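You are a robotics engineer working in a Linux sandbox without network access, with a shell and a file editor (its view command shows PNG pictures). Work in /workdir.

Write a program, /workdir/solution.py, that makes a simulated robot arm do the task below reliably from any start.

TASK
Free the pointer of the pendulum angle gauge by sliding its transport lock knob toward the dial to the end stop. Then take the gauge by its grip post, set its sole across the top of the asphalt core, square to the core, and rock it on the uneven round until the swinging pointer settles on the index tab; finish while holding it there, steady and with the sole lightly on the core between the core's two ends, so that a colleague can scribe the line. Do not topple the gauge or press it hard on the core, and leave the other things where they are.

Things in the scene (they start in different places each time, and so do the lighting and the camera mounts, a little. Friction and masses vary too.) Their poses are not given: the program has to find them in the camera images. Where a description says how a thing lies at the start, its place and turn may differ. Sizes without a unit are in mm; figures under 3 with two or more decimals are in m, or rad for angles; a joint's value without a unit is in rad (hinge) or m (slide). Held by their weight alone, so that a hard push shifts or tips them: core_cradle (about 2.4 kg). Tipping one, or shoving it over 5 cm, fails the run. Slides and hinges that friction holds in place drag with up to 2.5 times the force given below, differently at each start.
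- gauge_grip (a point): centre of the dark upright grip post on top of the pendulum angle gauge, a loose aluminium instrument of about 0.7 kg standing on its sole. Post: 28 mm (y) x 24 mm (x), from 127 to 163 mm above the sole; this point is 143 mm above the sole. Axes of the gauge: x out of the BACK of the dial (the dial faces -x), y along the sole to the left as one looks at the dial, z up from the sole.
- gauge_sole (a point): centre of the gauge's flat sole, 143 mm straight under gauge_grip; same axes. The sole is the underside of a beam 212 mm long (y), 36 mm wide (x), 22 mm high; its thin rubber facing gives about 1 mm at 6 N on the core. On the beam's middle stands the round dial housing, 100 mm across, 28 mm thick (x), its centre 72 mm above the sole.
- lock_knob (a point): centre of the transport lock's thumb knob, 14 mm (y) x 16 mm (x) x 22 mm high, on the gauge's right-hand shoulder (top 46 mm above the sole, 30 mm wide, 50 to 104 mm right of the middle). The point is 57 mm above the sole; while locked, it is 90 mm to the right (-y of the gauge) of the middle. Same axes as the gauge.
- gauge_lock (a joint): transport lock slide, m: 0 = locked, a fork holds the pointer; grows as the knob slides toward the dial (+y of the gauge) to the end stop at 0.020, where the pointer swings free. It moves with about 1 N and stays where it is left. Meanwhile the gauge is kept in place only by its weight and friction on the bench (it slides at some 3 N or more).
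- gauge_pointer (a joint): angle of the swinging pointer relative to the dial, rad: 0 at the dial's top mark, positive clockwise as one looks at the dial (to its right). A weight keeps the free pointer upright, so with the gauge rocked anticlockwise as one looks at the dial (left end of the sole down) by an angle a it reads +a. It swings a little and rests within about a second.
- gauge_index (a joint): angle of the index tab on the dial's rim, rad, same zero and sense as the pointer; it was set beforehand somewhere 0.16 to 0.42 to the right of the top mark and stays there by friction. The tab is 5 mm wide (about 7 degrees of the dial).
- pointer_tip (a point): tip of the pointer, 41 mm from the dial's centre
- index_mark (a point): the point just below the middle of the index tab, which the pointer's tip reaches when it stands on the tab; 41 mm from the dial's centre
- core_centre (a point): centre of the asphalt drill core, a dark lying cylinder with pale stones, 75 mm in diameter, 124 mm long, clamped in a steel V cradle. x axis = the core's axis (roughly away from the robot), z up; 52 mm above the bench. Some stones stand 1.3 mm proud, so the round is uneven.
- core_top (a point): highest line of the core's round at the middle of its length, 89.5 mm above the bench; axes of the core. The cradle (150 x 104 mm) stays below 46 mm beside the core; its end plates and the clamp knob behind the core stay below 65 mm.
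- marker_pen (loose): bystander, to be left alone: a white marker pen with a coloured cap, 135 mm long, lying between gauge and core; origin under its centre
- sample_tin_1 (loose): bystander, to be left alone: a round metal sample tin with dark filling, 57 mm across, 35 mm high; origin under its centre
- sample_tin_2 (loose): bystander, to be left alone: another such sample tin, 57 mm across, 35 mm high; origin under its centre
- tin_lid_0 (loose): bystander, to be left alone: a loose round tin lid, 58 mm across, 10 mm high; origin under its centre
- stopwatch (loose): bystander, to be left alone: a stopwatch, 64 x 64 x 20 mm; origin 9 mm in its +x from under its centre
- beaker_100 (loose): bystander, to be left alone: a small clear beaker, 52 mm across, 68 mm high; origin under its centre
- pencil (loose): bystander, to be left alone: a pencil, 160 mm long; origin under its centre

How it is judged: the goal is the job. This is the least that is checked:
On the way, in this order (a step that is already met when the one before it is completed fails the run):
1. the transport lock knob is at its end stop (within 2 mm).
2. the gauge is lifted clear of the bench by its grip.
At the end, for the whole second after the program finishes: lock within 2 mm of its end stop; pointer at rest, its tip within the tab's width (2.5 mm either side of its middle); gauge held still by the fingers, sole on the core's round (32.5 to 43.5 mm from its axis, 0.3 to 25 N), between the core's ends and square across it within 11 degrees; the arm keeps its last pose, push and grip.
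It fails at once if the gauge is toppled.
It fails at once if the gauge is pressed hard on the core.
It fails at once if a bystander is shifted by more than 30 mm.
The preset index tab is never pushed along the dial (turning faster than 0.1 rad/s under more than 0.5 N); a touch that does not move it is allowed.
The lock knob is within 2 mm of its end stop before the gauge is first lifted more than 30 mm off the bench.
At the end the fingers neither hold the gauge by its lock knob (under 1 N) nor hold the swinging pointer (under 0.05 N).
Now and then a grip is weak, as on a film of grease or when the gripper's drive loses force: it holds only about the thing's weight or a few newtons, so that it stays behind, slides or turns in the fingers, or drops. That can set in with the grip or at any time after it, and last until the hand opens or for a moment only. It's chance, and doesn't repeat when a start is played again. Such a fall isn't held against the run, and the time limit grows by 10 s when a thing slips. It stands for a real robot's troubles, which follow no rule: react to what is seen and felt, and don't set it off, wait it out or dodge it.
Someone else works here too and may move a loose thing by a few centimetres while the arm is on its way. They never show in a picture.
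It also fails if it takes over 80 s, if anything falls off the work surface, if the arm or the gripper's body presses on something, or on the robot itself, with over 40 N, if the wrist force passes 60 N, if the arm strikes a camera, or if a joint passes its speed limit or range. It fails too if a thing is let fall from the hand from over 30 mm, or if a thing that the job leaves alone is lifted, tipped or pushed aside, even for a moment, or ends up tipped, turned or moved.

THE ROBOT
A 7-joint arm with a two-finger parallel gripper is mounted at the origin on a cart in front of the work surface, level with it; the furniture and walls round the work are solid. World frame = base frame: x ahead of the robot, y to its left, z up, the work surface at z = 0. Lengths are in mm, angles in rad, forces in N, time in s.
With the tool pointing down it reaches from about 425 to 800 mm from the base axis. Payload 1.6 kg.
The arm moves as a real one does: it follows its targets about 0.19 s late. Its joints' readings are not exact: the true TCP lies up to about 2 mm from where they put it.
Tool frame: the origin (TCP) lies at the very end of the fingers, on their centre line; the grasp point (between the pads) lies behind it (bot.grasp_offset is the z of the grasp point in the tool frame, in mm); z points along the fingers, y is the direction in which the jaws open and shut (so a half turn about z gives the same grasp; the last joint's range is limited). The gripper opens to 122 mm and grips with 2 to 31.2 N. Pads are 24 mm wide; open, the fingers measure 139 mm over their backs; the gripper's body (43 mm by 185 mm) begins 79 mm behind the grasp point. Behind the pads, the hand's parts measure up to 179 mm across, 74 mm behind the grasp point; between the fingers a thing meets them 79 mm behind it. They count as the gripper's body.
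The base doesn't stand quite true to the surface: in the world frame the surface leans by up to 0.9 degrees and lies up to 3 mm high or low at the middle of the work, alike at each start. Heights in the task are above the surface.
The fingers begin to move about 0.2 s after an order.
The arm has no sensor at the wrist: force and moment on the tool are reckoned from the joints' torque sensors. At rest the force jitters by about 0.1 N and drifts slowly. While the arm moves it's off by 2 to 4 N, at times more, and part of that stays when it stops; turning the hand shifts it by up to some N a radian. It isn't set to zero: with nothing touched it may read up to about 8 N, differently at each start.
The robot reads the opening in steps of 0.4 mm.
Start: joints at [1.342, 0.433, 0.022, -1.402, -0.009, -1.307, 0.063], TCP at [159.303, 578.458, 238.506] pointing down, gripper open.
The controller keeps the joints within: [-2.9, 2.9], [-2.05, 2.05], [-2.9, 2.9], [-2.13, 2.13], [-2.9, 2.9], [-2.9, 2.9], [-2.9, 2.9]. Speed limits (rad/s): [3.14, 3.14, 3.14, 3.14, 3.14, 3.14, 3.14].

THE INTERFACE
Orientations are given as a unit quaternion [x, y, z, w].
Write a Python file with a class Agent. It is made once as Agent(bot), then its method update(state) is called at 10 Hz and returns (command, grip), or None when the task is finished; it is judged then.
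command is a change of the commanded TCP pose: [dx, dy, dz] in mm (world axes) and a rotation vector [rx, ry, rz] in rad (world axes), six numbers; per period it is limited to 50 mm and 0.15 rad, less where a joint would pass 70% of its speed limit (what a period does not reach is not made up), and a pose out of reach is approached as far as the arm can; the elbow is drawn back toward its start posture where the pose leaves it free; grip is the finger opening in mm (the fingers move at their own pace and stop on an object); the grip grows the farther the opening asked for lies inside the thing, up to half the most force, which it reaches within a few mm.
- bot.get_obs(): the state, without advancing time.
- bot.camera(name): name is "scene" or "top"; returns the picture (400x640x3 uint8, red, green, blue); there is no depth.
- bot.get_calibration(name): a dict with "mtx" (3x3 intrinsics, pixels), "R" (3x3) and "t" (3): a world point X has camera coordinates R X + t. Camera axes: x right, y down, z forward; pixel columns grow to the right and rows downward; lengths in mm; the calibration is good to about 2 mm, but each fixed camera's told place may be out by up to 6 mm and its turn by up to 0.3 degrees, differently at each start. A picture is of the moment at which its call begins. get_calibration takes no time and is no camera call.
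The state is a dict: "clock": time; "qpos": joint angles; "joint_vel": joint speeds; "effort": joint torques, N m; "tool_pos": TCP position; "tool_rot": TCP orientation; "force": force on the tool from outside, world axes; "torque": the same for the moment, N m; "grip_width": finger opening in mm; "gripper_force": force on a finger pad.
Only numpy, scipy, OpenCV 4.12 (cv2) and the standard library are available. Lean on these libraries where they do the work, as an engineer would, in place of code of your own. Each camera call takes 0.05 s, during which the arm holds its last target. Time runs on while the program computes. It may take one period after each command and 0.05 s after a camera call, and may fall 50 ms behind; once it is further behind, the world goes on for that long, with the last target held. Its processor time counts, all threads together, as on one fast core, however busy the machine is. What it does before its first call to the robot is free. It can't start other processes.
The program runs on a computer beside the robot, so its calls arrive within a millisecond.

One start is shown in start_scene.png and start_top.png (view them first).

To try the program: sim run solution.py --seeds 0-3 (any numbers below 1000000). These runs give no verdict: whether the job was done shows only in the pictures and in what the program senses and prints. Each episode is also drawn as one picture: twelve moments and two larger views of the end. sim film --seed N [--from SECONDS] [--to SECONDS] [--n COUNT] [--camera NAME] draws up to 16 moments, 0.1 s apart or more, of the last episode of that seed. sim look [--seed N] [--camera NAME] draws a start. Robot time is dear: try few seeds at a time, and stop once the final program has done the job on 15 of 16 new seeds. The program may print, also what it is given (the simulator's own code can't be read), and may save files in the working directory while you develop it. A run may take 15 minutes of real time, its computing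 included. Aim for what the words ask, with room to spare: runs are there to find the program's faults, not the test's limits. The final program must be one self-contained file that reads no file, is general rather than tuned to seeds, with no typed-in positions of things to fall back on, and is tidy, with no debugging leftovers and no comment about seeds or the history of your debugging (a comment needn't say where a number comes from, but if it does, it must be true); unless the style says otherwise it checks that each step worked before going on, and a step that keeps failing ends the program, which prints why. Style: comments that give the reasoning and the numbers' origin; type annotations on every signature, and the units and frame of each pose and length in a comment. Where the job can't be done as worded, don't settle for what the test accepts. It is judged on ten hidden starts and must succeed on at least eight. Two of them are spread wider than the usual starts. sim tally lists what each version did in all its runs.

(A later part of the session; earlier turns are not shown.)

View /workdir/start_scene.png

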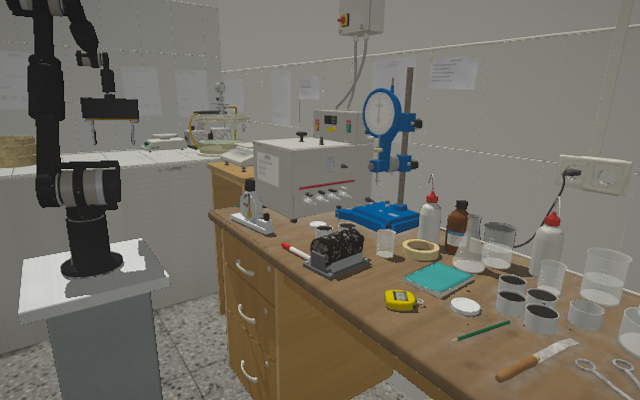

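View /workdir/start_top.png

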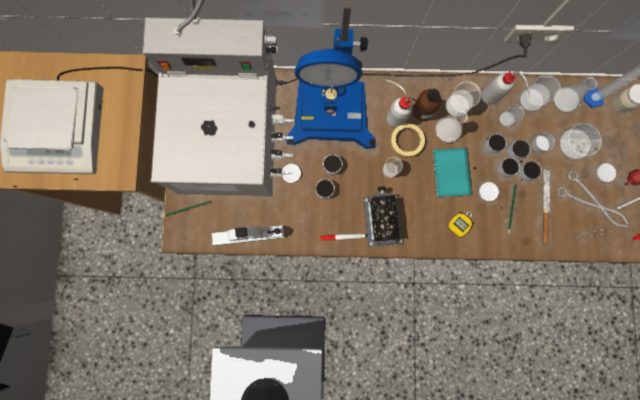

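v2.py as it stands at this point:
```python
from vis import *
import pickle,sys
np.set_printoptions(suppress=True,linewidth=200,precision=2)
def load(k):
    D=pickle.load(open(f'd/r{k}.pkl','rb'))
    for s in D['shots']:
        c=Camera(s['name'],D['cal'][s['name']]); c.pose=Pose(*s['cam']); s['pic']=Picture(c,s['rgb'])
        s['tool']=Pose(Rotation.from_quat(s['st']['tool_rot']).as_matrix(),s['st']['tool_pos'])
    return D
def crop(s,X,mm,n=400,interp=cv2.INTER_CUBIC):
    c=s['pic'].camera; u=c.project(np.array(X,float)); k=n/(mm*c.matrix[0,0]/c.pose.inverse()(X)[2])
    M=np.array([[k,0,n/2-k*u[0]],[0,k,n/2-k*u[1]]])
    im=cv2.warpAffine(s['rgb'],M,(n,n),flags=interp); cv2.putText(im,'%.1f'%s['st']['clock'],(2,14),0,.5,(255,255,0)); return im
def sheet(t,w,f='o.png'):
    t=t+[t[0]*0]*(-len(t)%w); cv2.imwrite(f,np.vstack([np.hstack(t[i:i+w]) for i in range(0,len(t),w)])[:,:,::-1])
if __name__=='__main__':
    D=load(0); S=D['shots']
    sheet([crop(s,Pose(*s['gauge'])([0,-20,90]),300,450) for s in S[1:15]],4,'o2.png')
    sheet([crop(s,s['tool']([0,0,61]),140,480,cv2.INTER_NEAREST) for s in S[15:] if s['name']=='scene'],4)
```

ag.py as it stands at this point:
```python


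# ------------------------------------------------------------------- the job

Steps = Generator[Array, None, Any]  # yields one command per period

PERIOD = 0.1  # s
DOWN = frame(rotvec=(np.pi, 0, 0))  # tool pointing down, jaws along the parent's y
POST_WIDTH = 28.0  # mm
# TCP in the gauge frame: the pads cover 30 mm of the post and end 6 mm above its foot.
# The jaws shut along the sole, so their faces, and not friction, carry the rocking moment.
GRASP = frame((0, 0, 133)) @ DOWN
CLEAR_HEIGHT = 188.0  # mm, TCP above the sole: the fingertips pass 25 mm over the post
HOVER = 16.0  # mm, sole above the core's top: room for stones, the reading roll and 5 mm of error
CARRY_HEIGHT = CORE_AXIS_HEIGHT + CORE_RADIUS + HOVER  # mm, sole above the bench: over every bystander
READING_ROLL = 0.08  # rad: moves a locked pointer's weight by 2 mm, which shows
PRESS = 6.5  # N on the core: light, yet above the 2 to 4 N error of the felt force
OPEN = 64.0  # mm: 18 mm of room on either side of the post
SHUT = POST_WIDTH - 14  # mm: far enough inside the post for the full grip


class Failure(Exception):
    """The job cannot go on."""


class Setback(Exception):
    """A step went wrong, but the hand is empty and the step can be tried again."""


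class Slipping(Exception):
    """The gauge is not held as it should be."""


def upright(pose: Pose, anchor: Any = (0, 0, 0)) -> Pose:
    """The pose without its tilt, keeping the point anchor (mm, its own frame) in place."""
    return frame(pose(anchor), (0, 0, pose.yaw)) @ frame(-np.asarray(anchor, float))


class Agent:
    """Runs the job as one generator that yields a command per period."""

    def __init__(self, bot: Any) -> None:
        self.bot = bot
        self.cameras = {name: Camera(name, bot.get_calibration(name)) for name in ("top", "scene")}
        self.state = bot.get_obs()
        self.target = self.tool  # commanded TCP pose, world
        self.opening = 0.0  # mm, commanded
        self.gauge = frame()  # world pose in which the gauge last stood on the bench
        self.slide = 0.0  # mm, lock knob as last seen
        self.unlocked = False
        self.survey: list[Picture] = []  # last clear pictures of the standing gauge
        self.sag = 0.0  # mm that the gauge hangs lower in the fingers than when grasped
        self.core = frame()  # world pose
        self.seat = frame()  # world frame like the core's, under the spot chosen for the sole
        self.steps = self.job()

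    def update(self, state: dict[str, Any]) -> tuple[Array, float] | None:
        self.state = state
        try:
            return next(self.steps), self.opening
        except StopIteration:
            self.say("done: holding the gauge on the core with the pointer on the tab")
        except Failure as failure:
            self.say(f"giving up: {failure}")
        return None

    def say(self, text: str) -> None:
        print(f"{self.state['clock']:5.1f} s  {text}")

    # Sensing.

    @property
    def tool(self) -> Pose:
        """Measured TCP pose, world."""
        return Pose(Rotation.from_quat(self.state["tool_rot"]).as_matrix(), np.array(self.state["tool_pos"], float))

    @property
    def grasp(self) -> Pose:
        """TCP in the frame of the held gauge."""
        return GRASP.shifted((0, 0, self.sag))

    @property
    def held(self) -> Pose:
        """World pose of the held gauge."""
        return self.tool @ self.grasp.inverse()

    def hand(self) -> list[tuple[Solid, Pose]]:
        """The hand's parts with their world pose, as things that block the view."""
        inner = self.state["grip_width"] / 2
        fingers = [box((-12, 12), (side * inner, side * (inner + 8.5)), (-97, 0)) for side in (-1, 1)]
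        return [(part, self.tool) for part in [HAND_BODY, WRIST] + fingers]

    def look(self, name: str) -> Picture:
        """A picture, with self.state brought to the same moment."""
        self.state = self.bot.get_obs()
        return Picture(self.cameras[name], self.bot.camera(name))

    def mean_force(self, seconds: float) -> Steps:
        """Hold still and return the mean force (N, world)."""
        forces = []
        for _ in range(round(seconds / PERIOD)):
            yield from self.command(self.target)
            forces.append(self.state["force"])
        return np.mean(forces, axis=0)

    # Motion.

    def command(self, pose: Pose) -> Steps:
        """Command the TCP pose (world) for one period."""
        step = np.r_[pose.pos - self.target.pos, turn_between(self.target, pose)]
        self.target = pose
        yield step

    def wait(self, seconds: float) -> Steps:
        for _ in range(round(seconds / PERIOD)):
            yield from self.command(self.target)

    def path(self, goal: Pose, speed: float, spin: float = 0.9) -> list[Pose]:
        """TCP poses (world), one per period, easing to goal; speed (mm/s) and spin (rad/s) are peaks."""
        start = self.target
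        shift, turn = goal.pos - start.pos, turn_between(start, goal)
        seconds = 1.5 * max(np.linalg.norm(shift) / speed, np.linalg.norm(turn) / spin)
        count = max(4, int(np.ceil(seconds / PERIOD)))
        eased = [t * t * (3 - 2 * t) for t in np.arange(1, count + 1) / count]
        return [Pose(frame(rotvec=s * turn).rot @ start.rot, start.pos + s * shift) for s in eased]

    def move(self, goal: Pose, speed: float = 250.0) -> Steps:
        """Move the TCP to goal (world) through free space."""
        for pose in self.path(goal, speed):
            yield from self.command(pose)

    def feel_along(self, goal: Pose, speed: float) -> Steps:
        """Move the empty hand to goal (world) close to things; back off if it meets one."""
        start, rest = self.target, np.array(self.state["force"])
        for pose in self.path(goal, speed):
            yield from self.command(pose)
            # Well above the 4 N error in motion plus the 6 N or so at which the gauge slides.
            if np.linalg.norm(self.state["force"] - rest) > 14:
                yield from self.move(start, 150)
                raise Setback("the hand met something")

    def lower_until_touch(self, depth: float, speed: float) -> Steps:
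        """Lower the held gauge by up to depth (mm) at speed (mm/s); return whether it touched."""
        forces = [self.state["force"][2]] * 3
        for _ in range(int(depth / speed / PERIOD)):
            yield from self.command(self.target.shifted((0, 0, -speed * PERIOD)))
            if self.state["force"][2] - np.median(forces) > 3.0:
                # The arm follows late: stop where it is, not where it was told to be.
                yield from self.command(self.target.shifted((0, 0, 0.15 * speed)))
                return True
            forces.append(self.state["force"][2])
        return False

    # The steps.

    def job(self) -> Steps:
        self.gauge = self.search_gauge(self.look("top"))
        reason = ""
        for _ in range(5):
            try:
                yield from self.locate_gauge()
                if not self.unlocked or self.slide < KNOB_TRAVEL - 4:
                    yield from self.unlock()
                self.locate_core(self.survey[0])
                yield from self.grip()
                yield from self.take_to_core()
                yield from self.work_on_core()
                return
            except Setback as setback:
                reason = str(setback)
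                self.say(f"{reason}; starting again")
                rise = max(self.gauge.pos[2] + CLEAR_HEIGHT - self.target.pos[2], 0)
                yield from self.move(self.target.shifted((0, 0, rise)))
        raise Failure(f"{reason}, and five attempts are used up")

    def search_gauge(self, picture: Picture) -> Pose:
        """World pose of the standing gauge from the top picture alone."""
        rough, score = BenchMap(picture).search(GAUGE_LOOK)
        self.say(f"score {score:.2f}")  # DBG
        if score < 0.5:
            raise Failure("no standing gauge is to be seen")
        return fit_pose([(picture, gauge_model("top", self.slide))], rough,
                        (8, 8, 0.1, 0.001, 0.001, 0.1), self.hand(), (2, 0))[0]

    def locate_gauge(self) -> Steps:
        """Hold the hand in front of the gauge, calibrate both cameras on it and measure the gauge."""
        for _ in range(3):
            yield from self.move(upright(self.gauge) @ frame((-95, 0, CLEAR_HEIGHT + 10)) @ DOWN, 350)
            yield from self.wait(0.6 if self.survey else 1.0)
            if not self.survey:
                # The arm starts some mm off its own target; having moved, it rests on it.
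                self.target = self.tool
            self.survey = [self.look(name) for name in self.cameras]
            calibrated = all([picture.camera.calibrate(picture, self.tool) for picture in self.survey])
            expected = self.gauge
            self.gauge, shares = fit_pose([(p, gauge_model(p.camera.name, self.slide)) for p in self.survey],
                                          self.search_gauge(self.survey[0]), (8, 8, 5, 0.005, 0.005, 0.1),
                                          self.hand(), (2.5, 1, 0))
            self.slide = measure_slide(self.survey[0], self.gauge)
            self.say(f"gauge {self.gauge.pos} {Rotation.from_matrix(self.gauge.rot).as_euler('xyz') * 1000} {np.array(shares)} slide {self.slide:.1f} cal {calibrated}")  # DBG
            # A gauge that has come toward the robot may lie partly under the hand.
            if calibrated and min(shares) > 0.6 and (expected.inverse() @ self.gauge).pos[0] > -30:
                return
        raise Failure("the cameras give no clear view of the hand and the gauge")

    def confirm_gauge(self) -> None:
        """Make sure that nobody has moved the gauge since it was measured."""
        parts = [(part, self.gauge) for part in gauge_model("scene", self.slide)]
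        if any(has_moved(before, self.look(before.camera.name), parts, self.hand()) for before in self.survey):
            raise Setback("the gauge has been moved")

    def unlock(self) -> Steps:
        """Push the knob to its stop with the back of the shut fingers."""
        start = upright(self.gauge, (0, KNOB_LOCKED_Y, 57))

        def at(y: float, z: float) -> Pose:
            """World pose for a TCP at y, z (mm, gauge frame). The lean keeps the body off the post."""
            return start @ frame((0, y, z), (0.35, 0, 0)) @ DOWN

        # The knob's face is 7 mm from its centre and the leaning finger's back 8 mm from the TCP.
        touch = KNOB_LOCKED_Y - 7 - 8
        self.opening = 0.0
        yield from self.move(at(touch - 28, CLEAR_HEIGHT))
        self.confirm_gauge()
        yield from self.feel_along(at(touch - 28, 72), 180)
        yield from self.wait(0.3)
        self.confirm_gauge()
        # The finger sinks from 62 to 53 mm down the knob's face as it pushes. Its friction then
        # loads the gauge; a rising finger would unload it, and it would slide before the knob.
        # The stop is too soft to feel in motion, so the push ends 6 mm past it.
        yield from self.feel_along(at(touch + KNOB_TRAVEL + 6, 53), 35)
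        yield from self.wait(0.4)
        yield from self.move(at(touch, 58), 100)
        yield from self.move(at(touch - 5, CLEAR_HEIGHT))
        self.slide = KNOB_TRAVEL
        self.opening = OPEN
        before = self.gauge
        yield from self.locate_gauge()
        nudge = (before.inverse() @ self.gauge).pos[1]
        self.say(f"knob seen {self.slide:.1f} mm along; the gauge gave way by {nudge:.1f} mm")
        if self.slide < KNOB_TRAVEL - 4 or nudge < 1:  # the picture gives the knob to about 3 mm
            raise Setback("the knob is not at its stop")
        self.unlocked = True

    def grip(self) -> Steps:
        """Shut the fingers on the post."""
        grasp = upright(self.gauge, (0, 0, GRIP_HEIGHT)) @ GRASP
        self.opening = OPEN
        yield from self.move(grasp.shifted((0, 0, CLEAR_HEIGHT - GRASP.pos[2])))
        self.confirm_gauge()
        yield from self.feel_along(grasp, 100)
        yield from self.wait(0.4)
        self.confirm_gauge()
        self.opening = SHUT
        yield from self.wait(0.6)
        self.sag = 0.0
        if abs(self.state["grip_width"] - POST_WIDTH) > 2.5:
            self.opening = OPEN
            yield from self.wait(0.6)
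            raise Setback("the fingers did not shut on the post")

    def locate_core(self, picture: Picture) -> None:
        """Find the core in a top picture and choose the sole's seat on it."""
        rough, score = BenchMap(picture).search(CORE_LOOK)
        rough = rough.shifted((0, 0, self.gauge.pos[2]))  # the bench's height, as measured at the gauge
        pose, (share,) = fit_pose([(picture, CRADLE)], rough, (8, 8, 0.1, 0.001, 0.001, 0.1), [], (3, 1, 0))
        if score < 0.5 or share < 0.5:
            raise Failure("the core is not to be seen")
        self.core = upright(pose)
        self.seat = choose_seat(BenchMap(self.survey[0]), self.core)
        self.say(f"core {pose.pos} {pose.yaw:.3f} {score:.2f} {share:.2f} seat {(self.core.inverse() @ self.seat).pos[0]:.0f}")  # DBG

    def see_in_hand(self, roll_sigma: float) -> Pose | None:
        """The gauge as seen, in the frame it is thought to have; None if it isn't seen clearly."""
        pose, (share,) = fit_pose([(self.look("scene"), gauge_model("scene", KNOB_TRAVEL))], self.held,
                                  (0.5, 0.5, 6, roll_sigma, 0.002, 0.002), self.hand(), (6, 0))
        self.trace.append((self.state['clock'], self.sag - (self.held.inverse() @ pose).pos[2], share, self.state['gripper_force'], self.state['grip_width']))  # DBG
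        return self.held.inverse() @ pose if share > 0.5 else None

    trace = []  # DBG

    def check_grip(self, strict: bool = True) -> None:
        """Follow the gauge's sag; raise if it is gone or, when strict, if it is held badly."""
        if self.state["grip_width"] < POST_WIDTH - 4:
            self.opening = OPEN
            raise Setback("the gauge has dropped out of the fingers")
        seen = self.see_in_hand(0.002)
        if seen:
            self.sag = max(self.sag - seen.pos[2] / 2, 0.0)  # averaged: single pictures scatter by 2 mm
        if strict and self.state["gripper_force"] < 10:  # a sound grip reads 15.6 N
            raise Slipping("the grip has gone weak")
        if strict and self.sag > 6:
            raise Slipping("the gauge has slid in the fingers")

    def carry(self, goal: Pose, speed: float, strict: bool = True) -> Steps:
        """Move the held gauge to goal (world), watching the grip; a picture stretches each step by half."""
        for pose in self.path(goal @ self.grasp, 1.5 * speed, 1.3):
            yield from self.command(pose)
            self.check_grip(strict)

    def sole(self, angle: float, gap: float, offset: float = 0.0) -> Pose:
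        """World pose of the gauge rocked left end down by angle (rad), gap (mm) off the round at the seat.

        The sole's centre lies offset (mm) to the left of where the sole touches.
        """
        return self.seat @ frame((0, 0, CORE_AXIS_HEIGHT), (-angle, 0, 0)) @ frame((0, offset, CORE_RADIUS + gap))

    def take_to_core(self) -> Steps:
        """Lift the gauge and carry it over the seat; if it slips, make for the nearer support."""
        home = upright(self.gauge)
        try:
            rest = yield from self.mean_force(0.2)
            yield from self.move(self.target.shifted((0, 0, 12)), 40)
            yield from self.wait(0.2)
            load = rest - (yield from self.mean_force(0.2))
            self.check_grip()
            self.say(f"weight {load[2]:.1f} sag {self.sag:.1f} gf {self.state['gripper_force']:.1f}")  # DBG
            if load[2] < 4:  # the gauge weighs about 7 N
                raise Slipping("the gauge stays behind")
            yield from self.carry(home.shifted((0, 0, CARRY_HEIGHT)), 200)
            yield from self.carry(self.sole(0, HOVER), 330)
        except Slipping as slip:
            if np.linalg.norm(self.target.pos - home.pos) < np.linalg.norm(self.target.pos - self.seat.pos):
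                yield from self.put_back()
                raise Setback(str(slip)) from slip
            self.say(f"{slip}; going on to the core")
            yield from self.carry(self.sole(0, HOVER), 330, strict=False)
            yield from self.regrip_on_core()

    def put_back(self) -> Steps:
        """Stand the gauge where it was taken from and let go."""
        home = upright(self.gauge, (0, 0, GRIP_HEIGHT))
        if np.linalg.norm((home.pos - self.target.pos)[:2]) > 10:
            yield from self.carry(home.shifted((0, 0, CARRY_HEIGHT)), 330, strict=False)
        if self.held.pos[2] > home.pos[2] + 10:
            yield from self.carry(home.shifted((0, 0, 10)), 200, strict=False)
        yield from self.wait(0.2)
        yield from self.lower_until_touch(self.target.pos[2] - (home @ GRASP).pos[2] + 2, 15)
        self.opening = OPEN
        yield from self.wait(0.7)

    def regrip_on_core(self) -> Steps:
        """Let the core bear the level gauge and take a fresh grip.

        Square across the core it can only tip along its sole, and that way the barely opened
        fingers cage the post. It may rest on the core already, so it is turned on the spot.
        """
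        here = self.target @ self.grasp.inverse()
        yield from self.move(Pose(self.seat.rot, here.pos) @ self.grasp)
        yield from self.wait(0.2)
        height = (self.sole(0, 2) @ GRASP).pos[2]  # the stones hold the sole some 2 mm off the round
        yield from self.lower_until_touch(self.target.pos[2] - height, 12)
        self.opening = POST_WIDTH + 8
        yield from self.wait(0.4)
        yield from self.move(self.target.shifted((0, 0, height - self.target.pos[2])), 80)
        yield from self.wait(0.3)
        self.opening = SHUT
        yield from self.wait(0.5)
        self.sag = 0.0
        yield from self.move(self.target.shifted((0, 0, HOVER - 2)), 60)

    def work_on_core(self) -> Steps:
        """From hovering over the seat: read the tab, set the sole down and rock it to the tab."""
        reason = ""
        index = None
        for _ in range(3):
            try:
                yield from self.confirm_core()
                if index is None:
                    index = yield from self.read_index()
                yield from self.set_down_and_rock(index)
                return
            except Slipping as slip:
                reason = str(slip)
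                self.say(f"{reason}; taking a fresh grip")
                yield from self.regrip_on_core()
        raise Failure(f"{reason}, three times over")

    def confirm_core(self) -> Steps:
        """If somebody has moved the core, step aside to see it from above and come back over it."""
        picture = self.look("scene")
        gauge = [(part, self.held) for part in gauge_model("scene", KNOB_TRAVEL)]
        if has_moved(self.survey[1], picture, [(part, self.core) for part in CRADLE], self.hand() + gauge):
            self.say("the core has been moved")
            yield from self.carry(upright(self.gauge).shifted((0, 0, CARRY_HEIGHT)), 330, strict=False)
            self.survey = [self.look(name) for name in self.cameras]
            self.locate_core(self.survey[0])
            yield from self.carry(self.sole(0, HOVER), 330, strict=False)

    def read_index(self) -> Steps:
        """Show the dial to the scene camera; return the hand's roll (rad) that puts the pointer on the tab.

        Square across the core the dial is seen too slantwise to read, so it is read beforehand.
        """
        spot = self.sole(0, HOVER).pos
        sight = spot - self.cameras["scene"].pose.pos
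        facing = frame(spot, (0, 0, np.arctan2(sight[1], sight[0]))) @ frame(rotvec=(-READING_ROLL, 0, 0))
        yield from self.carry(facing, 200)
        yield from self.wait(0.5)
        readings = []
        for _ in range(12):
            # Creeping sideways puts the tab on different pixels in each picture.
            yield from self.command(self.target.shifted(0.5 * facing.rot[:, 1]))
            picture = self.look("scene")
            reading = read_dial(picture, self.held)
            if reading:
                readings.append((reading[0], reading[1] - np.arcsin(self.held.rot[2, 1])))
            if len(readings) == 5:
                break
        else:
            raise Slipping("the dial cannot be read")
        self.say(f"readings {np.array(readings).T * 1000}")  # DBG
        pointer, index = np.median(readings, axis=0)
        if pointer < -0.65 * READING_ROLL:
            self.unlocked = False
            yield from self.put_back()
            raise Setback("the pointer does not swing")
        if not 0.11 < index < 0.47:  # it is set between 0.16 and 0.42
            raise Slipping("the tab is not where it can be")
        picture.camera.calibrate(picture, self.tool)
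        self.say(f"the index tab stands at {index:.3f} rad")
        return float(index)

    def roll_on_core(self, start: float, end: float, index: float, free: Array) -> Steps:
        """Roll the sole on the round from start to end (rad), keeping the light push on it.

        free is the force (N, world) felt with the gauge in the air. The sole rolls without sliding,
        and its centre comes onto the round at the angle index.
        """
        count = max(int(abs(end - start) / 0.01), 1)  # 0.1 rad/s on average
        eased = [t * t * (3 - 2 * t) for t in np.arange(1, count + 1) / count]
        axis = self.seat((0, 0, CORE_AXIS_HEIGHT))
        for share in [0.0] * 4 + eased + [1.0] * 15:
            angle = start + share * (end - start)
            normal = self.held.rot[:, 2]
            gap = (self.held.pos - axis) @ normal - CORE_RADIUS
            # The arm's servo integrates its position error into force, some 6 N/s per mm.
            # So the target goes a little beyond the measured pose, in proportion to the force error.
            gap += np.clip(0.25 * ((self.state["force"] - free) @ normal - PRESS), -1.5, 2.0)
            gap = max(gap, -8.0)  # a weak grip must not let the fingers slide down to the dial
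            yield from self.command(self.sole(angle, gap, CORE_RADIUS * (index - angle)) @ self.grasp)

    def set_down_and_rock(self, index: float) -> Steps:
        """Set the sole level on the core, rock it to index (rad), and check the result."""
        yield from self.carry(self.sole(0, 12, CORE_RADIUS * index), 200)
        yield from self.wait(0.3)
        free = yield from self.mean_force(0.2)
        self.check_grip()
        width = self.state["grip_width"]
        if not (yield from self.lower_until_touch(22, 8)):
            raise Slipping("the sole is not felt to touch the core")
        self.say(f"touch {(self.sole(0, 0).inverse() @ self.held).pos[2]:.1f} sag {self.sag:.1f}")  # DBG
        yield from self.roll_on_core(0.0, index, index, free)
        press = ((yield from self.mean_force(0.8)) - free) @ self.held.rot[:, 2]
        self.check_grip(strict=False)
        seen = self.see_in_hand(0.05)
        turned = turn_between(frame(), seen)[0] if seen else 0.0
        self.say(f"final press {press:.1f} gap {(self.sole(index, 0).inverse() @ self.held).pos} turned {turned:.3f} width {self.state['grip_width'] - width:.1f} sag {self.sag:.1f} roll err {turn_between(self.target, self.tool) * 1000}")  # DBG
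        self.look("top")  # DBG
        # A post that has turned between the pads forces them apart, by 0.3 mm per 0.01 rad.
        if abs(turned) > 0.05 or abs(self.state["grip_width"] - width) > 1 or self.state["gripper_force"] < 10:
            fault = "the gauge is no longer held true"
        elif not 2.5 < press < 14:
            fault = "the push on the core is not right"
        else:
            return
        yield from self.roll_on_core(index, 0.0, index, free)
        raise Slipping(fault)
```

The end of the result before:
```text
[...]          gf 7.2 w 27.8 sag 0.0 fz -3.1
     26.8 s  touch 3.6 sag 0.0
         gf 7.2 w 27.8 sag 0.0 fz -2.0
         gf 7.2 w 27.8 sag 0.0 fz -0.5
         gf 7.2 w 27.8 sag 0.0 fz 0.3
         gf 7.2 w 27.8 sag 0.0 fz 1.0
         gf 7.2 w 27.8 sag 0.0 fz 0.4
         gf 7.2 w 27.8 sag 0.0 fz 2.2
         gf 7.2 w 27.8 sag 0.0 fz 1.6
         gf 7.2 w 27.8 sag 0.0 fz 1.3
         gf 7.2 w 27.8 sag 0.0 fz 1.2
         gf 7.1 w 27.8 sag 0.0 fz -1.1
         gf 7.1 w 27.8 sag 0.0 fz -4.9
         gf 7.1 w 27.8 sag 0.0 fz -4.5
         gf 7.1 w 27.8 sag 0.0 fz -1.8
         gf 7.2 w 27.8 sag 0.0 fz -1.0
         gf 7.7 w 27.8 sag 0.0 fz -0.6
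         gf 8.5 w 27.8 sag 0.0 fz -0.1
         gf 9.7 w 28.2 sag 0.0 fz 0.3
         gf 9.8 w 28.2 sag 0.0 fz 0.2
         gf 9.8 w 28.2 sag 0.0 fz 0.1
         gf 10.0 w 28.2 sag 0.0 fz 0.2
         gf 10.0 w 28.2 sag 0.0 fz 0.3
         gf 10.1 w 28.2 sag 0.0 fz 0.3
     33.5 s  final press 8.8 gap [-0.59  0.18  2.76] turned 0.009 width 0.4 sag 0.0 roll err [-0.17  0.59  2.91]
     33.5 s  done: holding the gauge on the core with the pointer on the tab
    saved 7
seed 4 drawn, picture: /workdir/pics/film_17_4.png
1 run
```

```bash
cd /workdir; (cat vis.py ag.py log.py; echo "EVENTS=[('grip',28.4,999,True),('read',28.4,999,True),('rock',28.4,999,False)]"; cat weak.py) > devw.py; sim run devw.py --seeds 5 | grep -v "   match top\|score"; cat > t7.py <<'E'
from v2 import *
T=[]
for k in map(int,sys.argv[1:]):
    D=load(k); sc=[s for s in D['shots'] if s['name']=='scene' and s['st']['gripper_force']>5]
    s=max(sc,key=lambda s:s['tool'].yaw); T.append(crop(s,s['tool']([0,0,10]),80,400))
sheet(T,3)
E
python3 t7.py 1 3 4 5 6 7
```

View /workdir/o.png

```text
seed 5: stopped at 58.21 s: the program stopped with an error, or used up its computing time (58.21 s, 1.96 s of it while the program computed)
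  peaks (forces smoothed over 0.04 s; joint_speed as a share of its limit): {'wrist_N': 7.17, 'joint_speed': 0.47}
  printed:
    Traceback (most recent call last):
      File "/workdir/devw.py", line 966, in update
        r = super().update(state)
      File "/workdir/devw.py", line 947, in update
        _pk.dump(dict(log=self.log, trace=self.trace, shots=self.shots, cal={n: self.bot.get_calibration(n) for n in self.cameras}), open(f'/workdir/d/r{k}.pkl', 'wb'))
        ~~~~~~~~^^^^^^^^^^^^^^^^^^^^^^^^^^^^^^^^^^^^^^^^^^^^^^^^^^^^^^^^^^^^^^^^^^^^^^^^^^^^^^^^^^^^^^^^^^^^^^^^^^^^^^^^^^^^^^^^^^^^^^^^^^^^^^^^^^^^^^^^^^^^^^^^^^^^^^^^
    OSError: [Errno 27] File too large
      3.7 s  gauge [495.82 137.2   -1.77] [ -6.75   9.74 -37.92] [0.95 0.97] slide 0.5 cal True
       match scene 1280 0.96 0.96
       match scene 1203 0.97 0.97
     12.1 s  gauge [495.57 142.99  -2.1 ] [ -9.08  12.63 -47.46] [0.97 0.98] slide 20.8 cal True
     12.1 s  knob seen 20.8 mm along; the gauge gave way by 5.8 mm
     12.1 s  core [ 526.2  -337.36   -2.1 ] -0.376 0.94 1.00 seat 0
       match scene 1259 0.95 0.95
       match scene 1071 0.95 0.95
       weak starts ('grip', 28.4, 999, True) 15.4
         gf 15.5 w 28.2 sag 0.0 fz -1.0
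         gf 0.9 w 28.2 sag 0.0 fz 0.2
         gf 0.9 w 28.5 sag 0.0 fz -0.9
         gf 0.6 w 28.5 sag 0.0 fz -3.0
     16.6 s  weight 2.4 sag 5.6 gf 15.6
         gf 0.5 w 28.5 sag 5.6 fz -2.4
         gf 0.5 w 28.5 sag 5.6 fz -1.6
         gf 0.2 w 28.5 sag 5.6 fz -1.3
         gf 0.0 w 28.5 sag 5.6 fz -0.6
       weak ends 17.7
     18.4 s  the gauge stays behind; starting again
     20.0 s  gauge [495.54 141.01  -2.13] [ -8.18  12.07 -51.19] [0.99 0.98] slide 20.8 cal True
     20.0 s  core [ 526.31 -337.23   -2.14] -0.376 0.94 1.00 seat 0
       match scene 1243 0.95 0.95
       match scene 1052 0.96 0.96
     24.5 s  weight 7.9 sag 0.0 gf 15.5
       match scene 2753 0.97 0.97
       weak starts ('read', 28.4, 999, True) 29.5
         gf 15.6 w 27.8 sag 0.0 fz -6.7
         gf 4.9 w 28.5 sag 0.0 fz -5.4
         gf 3.4 w 28.5 sag 0.0 fz -5.2
       dial [ 0.09 -3.7 ] [  0.35 -26.76] [ 6.2  42.92] 0.11
       dial [-0.08 -3.82] [  0.38 -26.61] [ 5.86 43.27] 0.12
         gf 3.5 w 28.5 sag 0.0 fz -5.8
       dial [-0.07 -4.01] [  0.44 -26.19] [ 6.49 43.51] 0.11
       dial [-0.13 -4.  ] [  0.32 -26.42] [ 6.39 43.52] 0.12
       dial [-0.   -3.89] [  0.37 -26.55] [ 6.07 43.46] 0.12
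     31.0 s  readings [[-13.19 -14.22 -16.89 -12.08 -14.09]
     [208.25 201.06 213.8  214.08 206.54]]
     31.0 s  the index tab stands at 0.208 rad
         gf 3.4 w 28.5 sag 0.0 fz -7.0
         gf 3.4 w 28.5 sag 5.6 fz -7.2
         gf 3.6 w 28.5 sag 5.9 fz -6.5
     32.1 s  the gauge has slid in the fingers; taking a fresh grip
         gf 2.6 w 28.5 sag 6.1 fz -5.8
         gf 2.6 w 28.5 sag 6.1 fz -4.2
         gf 2.8 w 28.5 sag 6.1 fz -4.8
         gf 2.8 w 28.5 sag 6.1 fz -4.7
         gf 3.1 w 28.5 sag 6.1 fz -2.8
       weak ends 33.7
       match scene 2573 0.97 0.97
     38.8 s  touch 1.9 sag 0.0
       weak starts ('rock', 28.4, 999, False) 40.5
         gf 15.3 w 28.2 sag 0.0 fz 4.6
         gf 0.2 w 28.2 sag 0.0 fz 1.1
         gf 1.7 w 28.5 sag 0.0 fz 2.7
         gf 3.8 w 28.5 sag 0.0 fz 3.3
         gf 5.5 w 28.5 sag 0.0 fz 1.2
         gf 6.1 w 28.5 sag 0.0 fz 1.2
         gf 6.2 w 28.5 sag 0.0 fz 0.5
         gf 6.1 w 28.5 sag 0.0 fz 0.3
         gf 6.0 w 28.5 sag 0.0 fz -0.3
         gf 5.6 w 28.5 sag 0.0 fz -0.4
     43.6 s  final press 7.1 gap [-1.4  -1.33 -0.59] turned 0.003 width -0.4 sag 0.0 roll err [ 0.02  1.15 -0.65]
         gf 5.3 w 28.5 sag 0.0 fz -0.5
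         gf 4.9 w 28.5 sag 0.0 fz -0.6
         gf 4.3 w 28.5 sag 0.0 fz -0.4
         gf 4.4 w 28.5 sag 0.0 fz 2.0
         gf 4.4 w 28.5 sag 0.0 fz 3.1
         gf 4.9 w 28.5 sag 0.0 fz 5.5
         gf 5.3 w 28.5 sag 0.0 fz 2.4
         gf 4.1 w 28.5 sag 0.0 fz -1.4
         gf 2.6 w 28.5 sag 0.0 fz -4.2
         gf 2.6 w 28.5 sag 0.0 fz -2.4
         gf 2.7 w 28.5 sag 0.0 fz -1.4
         gf 2.7 w 28.5 sag 0.0 fz -0.9
         gf 0.8 w 28.5 sag 0.0 fz -0.8
     47.6 s  the gauge is no longer held true; taking a fresh grip
         gf 0.1 w 28.5 sag 0.0 fz -0.3
         gf 0.1 w 28.5 sag 0.0 fz -0.2
       weak ends 48.2
       match scene 2704 0.97 0.97
     53.4 s  touch -0.7 sag 0.0
     58.1 s  final press 7.9 gap [-1.65 -0.47 -0.57] turned 0.011 width 0.0 sag 0.0 roll err [ 1.26  0.9  -0.5 ]
     58.2 s  done: holding the gauge on the core with the pointer on the tab
seed 5 drawn, picture: /workdir/pics/film_18_5.png
1 run
```

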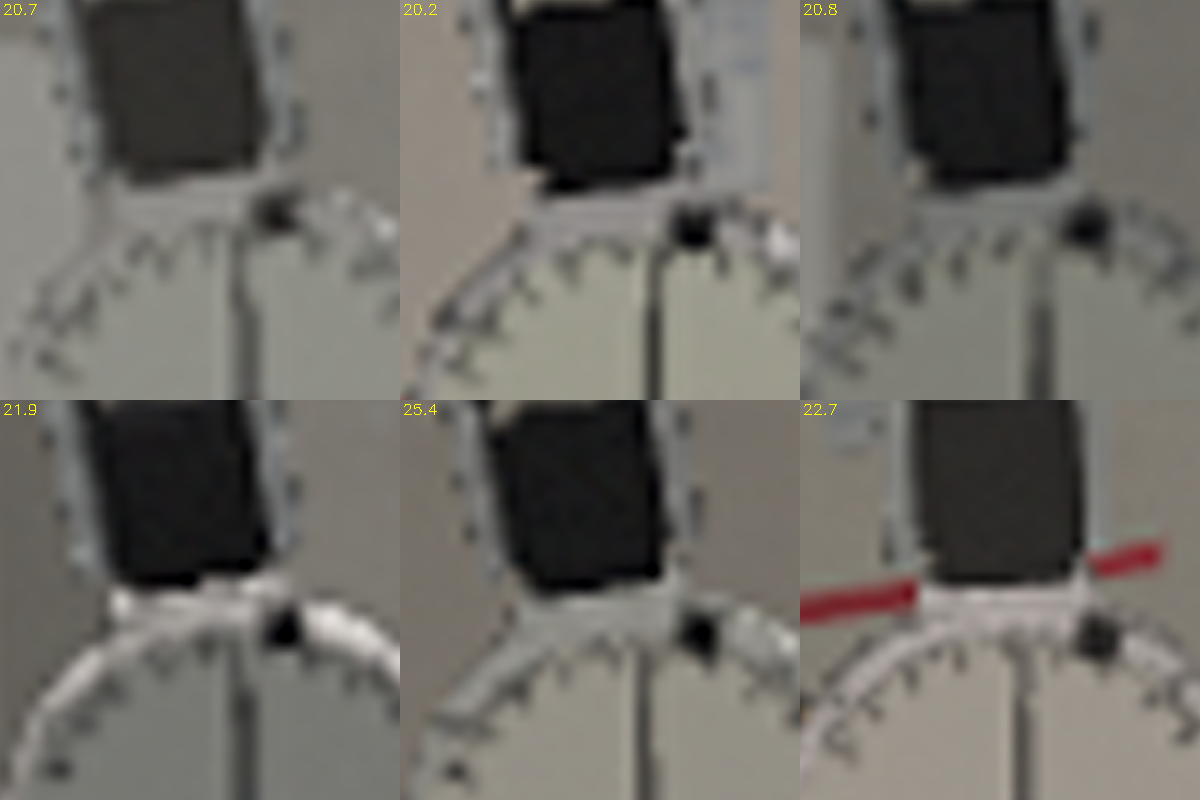

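```bash
cd /workdir; rm -f d/r8.pkl; python3 - <<'E'
s=open('ag.py').read()
s=s.replace("(0, 0, 133)","(0, 0, 134)").replace("cover 30 mm of the post and end 6 mm","cover 29 mm of the post and end 7 mm")
s=s.replace("""        index = None
        for _ in range(3):""","        for _ in range(3):").replace("""                if index is None:
                    index = yield from self.read_index()
""","""                index = yield from self.read_index()
""").replace("POST_WIDTH + 8","POST_WIDTH + 14")
open('ag.py','w').write(s)
s=open('log.py').read()
s=s.replace("shots=self.shots,","shots=[x for i, x in enumerate(self.shots) if len(self.shots) < 90 or i % 3 == 0 or x['name'] == 'top' or i > len(self.shots) - 5],")
open('log.py','w').write(s)
E
(cat vis.py ag.py log.py; echo "EVENTS=[('rise',28.8,999,True),('mid',28.8,999,True)]"; cat weak.py) > devw.py; sim run devw.py --seeds 2,7,104 | grep -v "   match \|   dial"
```

```text
seed 2: ran (69.2 s, 2.3 s of it while the program computed)
  peaks (forces smoothed over 0.04 s; joint_speed as a share of its limit): {'wrist_N': 8.81, 'joint_speed': 0.39}; upsets: ['angle_gauge was moved 19 mm at 6.1 s']
  printed:
      0.0 s  score 0.97
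      4.0 s  score 0.96
      4.0 s  gauge [542.38  53.93  -1.87] [  -7.24   10.6  -108.99] [0.93 0.91] slide -1.8 cal True
      6.8 s  the gauge has been moved; starting again
      9.0 s  score 0.96
      9.0 s  gauge [560.76  45.86  -1.12] [   0.58    4.98 -111.78] [0.93 0.9 ] slide 2.8 cal True
     17.5 s  score 0.95
     17.5 s  gauge [561.68  53.49  -2.69] [   1.71    6.57 -113.72] [0.92 0.8 ] slide 19.3 cal True
     17.5 s  knob seen 19.3 mm along; the gauge gave way by 7.7 mm
     17.5 s  core [ 557.07 -377.28   -2.69] -0.369 0.95 1.00 seat 30
     22.0 s  weight 8.1 sag 0.0 gf 15.5
       weak starts ('rise', 28.8, 999, True) 22.6
         gf 15.5 w 27.8 sag 0.2 fz -11.0
         gf 0.0 w 28.9 sag 4.5 fz -2.2
         gf 0.0 w 28.9 sag 4.5 fz -2.0
         gf 0.0 w 28.9 sag 4.5 fz -2.1
         gf 0.0 w 28.9 sag 4.5 fz -2.5
         gf 0.0 w 28.9 sag 4.5 fz -2.1
         gf 0.0 w 28.9 sag 4.5 fz -3.9
         gf 0.0 w 28.9 sag 4.5 fz -2.0
         gf 0.0 w 28.9 sag 4.5 fz -2.1
         gf 0.0 w 28.9 sag 4.5 fz -2.6
         gf 0.0 w 28.9 sag 4.5 fz -2.8
         gf 0.0 w 28.9 sag 4.5 fz -2.4
         gf 0.0 w 28.9 sag 4.5 fz -2.0
         gf 0.0 w 28.9 sag 4.5 fz -2.0
         gf 0.0 w 28.9 sag 4.5 fz -1.9
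         gf 0.0 w 28.9 sag 4.5 fz -1.8
     29.3 s  the dial cannot be read; taking a fresh grip
         gf 0.0 w 28.9 sag 4.5 fz -1.6
         gf 0.0 w 28.9 sag 4.5 fz -2.0
         gf 0.0 w 28.9 sag 4.5 fz -3.1
         gf 0.0 w 28.9 sag 4.5 fz -2.4
         gf 0.0 w 28.9 sag 4.5 fz -3.2
         gf 0.0 w 28.9 sag 4.5 fz -2.3
         gf 0.0 w 28.9 sag 4.5 fz -2.3
         gf 0.0 w 28.9 sag 4.5 fz -2.8
         gf 0.0 w 28.9 sag 4.5 fz -2.2
         gf 0.0 w 28.9 sag 4.5 fz -2.3
         gf 0.0 w 28.9 sag 4.5 fz -1.7
         gf 0.0 w 28.9 sag 4.5 fz -1.7
       weak ends 33.0
       weak starts ('mid', 28.8, 999, True) 34.1
         gf 0.0 w 42.1 sag 4.5 fz -2.1
         gf 0.0 w 32.2 sag 4.5 fz -2.2
         gf 0.0 w 28.9 sag 0.0 fz -2.3
         gf 0.0 w 28.9 sag 0.0 fz -3.1
         gf 0.0 w 28.9 sag 0.0 fz -3.6
         gf 0.0 w 28.9 sag 0.0 fz -3.3
         gf 0.0 w 28.9 sag 0.0 fz -2.6
         gf 0.0 w 28.9 sag 0.0 fz -2.4
         gf 0.0 w 28.9 sag 0.0 fz -2.2
         gf 0.0 w 28.9 sag 0.0 fz -1.4
         gf 0.0 w 28.9 sag 0.0 fz -1.0
         gf 0.0 w 28.9 sag 0.0 fz -1.5
         gf 0.0 w 28.9 sag 0.0 fz -1.3
         gf 0.0 w 28.9 sag 0.0 fz -1.7
     39.4 s  the dial cannot be read; taking a fresh grip
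         gf 0.0 w 28.9 sag 0.0 fz -2.4
         gf 0.0 w 28.9 sag 0.0 fz -2.3
         gf 0.0 w 28.9 sag 0.0 fz -2.1
         gf 0.0 w 28.9 sag 0.0 fz -2.6
         gf 0.0 w 28.9 sag 0.0 fz -2.7
         gf 0.0 w 28.9 sag 0.0 fz -2.6
         gf 0.0 w 28.9 sag 0.0 fz -3.1
         gf 0.0 w 28.9 sag 0.0 fz -2.0
         gf 0.0 w 28.9 sag 0.0 fz -2.0
         gf 0.0 w 28.9 sag 0.0 fz -0.9
         gf 0.0 w 28.9 sag 0.0 fz -0.3
       weak ends 42.8
     44.9 s  the gauge has dropped out of the fingers; starting again
     48.0 s  score 0.94
     48.0 s  gauge [563.95  83.22  -2.76] [   1.52    7.11 -125.1 ] [0.9  0.88] slide 19.7 cal True
     48.0 s  core [ 557.19 -377.27   -2.76] -0.369 0.95 1.00 seat 30
     52.5 s  weight 9.7 sag 0.0 gf 15.5
     58.9 s  readings [[ -7.3    2.58   0.08  -3.28   1.56]
     [254.23 255.6  258.26 252.6  255.99]]
     58.9 s  the index tab stands at 0.256 rad
     62.5 s  touch 4.6 sag 0.3
     67.8 s  final press 6.7 gap [-0.38 -0.11  5.19] turned -0.004 width 0.0 sag 0.4 roll err [ 0.43 -0.62  0.23]
     67.8 s  done: holding the gauge on the core with the pointer on the tab
    saved 10
seed 7: stopped at 80.00 s: out of time (80.0 s, 2.02 s of it while the program computed)
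  peaks (forces smoothed over 0.04 s; joint_speed as a share of its limit): {'wrist_N': 8.82, 'joint_speed': 0.48}
  printed:
      0.0 s  score 0.98
      3.6 s  score 0.98
      3.6 s  gauge [469.54 143.72  -3.32] [-4.07  5.23 23.65] [0.92 0.95] slide -0.6 cal True
     12.0 s  score 0.98
     12.0 s  gauge [469.5  151.35  -3.14] [-6.82  2.86 20.4 ] [0.95 0.91] slide 19.6 cal True
     12.0 s  knob seen 19.6 mm along; the gauge gave way by 7.6 mm
     12.0 s  core [ 568.79 -383.21   -3.14] 0.056 0.93 1.00 seat -18
     16.5 s  weight 8.6 sag 0.1 gf 15.5
       weak starts ('rise', 28.8, 999, True) 17.1
         gf 15.5 w 27.8 sag 0.3 fz -8.7
         gf 0.0 w 28.9 sag 4.4 fz -0.7
         gf 0.0 w 28.9 sag 4.4 fz 0.6
         gf 0.0 w 28.9 sag 4.4 fz 0.6
         gf 0.0 w 28.9 sag 4.4 fz 0.2
         gf 0.0 w 28.9 sag 4.4 fz 0.1
         gf 0.0 w 28.9 sag 4.4 fz 0.7
         gf 0.0 w 28.9 sag 4.4 fz 0.8
         gf 0.0 w 28.9 sag 4.4 fz 0.3
         gf 0.0 w 28.9 sag 4.4 fz 0.6
         gf 0.0 w 28.9 sag 4.4 fz 0.1
         gf 0.0 w 28.9 sag 4.4 fz -0.4
         gf 0.0 w 28.9 sag 4.4 fz -0.3
         gf 0.0 w 28.9 sag 4.4 fz -0.0
         gf 0.0 w 28.9 sag 4.4 fz 0.4
     23.5 s  the dial cannot be read; taking a fresh grip
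         gf 0.0 w 28.9 sag 4.4 fz -0.9
         gf 0.0 w 28.9 sag 4.4 fz -1.3
         gf 0.0 w 28.9 sag 4.4 fz -0.3
         gf 0.0 w 28.9 sag 4.4 fz 0.1
         gf 0.0 w 28.9 sag 4.4 fz 0.7
         gf 0.0 w 28.9 sag 4.4 fz 1.8
         gf 0.0 w 28.9 sag 4.4 fz 2.3
         gf 0.0 w 28.9 sag 4.4 fz 1.9
         gf 0.0 w 28.9 sag 4.4 fz 0.9
         gf 0.0 w 28.9 sag 4.4 fz 0.5
       weak ends 26.4
       weak starts ('mid', 28.8, 999, True) 27.5
         gf 0.0 w 42.1 sag 4.4 fz 0.3
         gf 0.0 w 32.2 sag 4.4 fz 0.5
         gf 0.0 w 28.9 sag 0.0 fz 0.5
         gf 0.0 w 28.9 sag 0.0 fz -0.4
         gf 0.0 w 28.9 sag 0.0 fz -0.9
         gf 0.0 w 28.9 sag 0.0 fz 0.5
         gf 0.0 w 28.9 sag 0.0 fz 0.1
         gf 0.0 w 28.9 sag 0.0 fz 0.8
         gf 0.0 w 28.9 sag 0.0 fz 0.8
         gf 0.0 w 28.9 sag 0.0 fz 0.7
         gf 0.0 w 28.9 sag 0.0 fz 0.8
         gf 0.0 w 28.9 sag 0.0 fz 0.5
     32.1 s  the dial cannot be read; taking a fresh grip
         gf 0.0 w 28.9 sag 0.0 fz 1.2
         gf 0.0 w 28.9 sag 0.0 fz 0.5
         gf 0.0 w 28.9 sag 0.0 fz -0.3
         gf 0.0 w 28.9 sag 0.0 fz -0.6
         gf 0.0 w 28.9 sag 0.0 fz 0.8
         gf 0.0 w 28.9 sag 0.0 fz 0.2
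         gf 0.0 w 28.9 sag 0.0 fz 0.8
         gf 0.0 w 28.9 sag 0.0 fz 0.4
         gf 0.0 w 28.9 sag 0.0 fz 0.5
       weak ends 34.7
     36.9 s  the gauge has dropped out of the fingers; starting again
     40.3 s  score 0.99
     40.3 s  gauge [462.94 130.34  -2.64] [-5.19  7.44 -7.46] [0.88 0.94] slide 19.4 cal True
     40.3 s  core [ 568.57 -383.36   -2.64] 0.056 0.93 1.00 seat -18
     44.8 s  weight 9.5 sag 0.0 gf 15.5
     50.6 s  readings [[-12.61  -7.57  -6.32 -13.98  12.74]
     [379.98 384.92 386.66 381.71 390.08]]
     50.6 s  the index tab stands at 0.385 rad
     53.8 s  touch 3.8 sag 1.5
     60.3 s  final press 1.7 gap [0.1  0.06 5.8 ] turned -0.011 width 0.0 sag 0.2 roll err [ 2.08 -1.88  1.26]
     66.1 s  the push on the core is not right; taking a fresh grip
     71.4 s  readings [[  1.85  -0.98  -5.14   6.1    6.18]
     [392.56 389.07 391.57 392.49 396.36]]
     71.4 s  the index tab stands at 0.392 rad
     75.1 s  touch 2.9 sag 0.1
    saved 9
seed 104: ran (54.98 s, 3.02 s of it while the program computed)
  peaks (forces smoothed over 0.04 s; joint_speed as a share of its limit): {'wrist_N': 6.95, 'joint_speed': 0.5}
  printed:
      0.0 s  score 0.96
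      3.6 s  score 0.96
      3.6 s  gauge [454.53 125.03  -1.27] [-5.51  8.01 50.15] [0.99 0.78] slide 1.4 cal True
     11.9 s  score 0.96
     11.9 s  gauge [454.59 131.04  -1.92] [-4.3   6.68 50.45] [1.   0.84] slide 20.7 cal True
     11.9 s  knob seen 20.7 mm along; the gauge gave way by 6.0 mm
     11.9 s  core [ 517.76 -244.2    -1.92] -0.171 0.94 1.00 seat 0
     16.4 s  weight 3.1 sag 5.5 gf 15.2
     18.3 s  the gauge stays behind; starting again
     19.8 s  score 0.96
     19.8 s  gauge [454.67 128.29  -1.44] [-7.06  6.01 44.  ] [1.   0.89] slide 21.0 cal True
     19.8 s  core [ 518.06 -245.21   -1.44] -0.171 0.94 1.00 seat 0
     24.3 s  weight 6.8 sag 0.5 gf 15.5
       weak starts ('rise', 28.8, 999, True) 24.9
         gf 15.5 w 27.8 sag 1.1 fz -5.8
         gf 0.0 w 28.9 sag 5.1 fz 1.7
         gf 0.0 w 28.9 sag 5.1 fz 1.7
         gf 0.0 w 28.9 sag 5.1 fz 1.2
         gf 0.0 w 28.9 sag 5.1 fz 1.5
         gf 0.0 w 28.9 sag 5.1 fz 1.7
         gf 0.0 w 28.9 sag 5.1 fz 1.1
         gf 0.0 w 28.9 sag 5.1 fz 2.2
         gf 0.0 w 28.9 sag 5.1 fz 1.9
         gf 0.0 w 28.9 sag 5.1 fz 0.7
         gf 0.0 w 28.9 sag 5.1 fz 0.6
         gf 0.0 w 28.9 sag 5.1 fz 1.1
         gf 0.0 w 28.9 sag 5.1 fz 1.0
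         gf 0.0 w 28.9 sag 5.1 fz 1.3
         gf 0.0 w 28.9 sag 5.1 fz 1.3
     31.2 s  the dial cannot be read; taking a fresh grip
         gf 0.0 w 28.9 sag 5.1 fz 0.7
         gf 0.0 w 28.9 sag 5.1 fz 1.1
         gf 0.0 w 28.9 sag 5.1 fz 1.2
         gf 0.0 w 28.9 sag 5.1 fz 1.5
         gf 0.0 w 28.9 sag 5.1 fz 0.9
         gf 0.0 w 28.9 sag 5.1 fz 1.8
         gf 0.0 w 28.9 sag 5.1 fz 1.7
         gf 0.0 w 28.9 sag 5.1 fz 1.6
         gf 0.0 w 28.9 sag 5.1 fz 2.3
         gf 0.0 w 28.9 sag 5.1 fz 1.4
         gf 0.0 w 28.9 sag 5.1 fz 1.7
         gf 0.0 w 28.9 sag 5.1 fz 2.3
       weak ends 34.8
       weak starts ('mid', 28.8, 999, True) 35.9
         gf 0.0 w 42.1 sag 5.1 fz 1.8
         gf 0.0 w 32.2 sag 5.1 fz 1.8
         gf 0.0 w 28.9 sag 0.0 fz 1.2
         gf 0.0 w 28.9 sag 0.0 fz 0.6
         gf 0.0 w 28.9 sag 0.0 fz 0.2
         gf 0.0 w 28.9 sag 0.0 fz 0.1
         gf 0.0 w 28.9 sag 0.0 fz 1.7
         gf 0.0 w 28.9 sag 0.0 fz 2.2
         gf 0.0 w 28.9 sag 0.0 fz 1.7
         gf 0.0 w 28.9 sag 0.0 fz 1.7
         gf 0.0 w 28.9 sag 0.0 fz 2.1
         gf 0.0 w 28.9 sag 0.0 fz 1.9
         gf 0.0 w 28.9 sag 0.0 fz 2.3
     41.1 s  the dial cannot be read; taking a fresh grip
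         gf 0.0 w 28.9 sag 0.0 fz 2.8
         gf 0.0 w 28.9 sag 0.0 fz 3.5
         gf 0.0 w 28.9 sag 0.0 fz 0.9
         gf 0.0 w 28.9 sag 0.0 fz 0.3
         gf 0.0 w 28.9 sag 0.0 fz 2.6
         gf 0.0 w 28.9 sag 0.0 fz 1.7
         gf 0.0 w 28.9 sag 0.0 fz 1.9
         gf 0.0 w 28.9 sag 0.0 fz 1.8
         gf 0.0 w 28.9 sag 0.0 fz 1.5
         gf 0.0 w 28.9 sag 0.0 fz 2.3
         gf 0.0 w 28.9 sag 0.0 fz 1.6
       weak ends 44.3
     46.5 s  the gauge has dropped out of the fingers; starting again
     49.3 s  score 0.64
     49.3 s  gauge [ 453.74 -241.06    6.26] [   1.26    1.98 -664.69] [0.2  0.28] slide 32.3 cal True
     51.8 s  score 0.65
     51.8 s  gauge [ 453.2  -235.8     1.94] [   2.05  -10.61 -672.04] [0.24 0.24] slide 30.5 cal True
     53.3 s  score 0.65
     53.3 s  gauge [ 453.79 -236.13    2.5 ] [   2.32    0.59 -671.37] [0.21 0.25] slide 30.2 cal True
     53.3 s  giving up: the cameras give no clear view of the hand and the gauge
    saved 8
seed 2 drawn, picture: /workdir/pics/film_21_2.png
seed 7 drawn, picture: /workdir/pics/film_21_7.png
seed 104 drawn, picture: /workdir/pics/film_21_104.png
3 run
```

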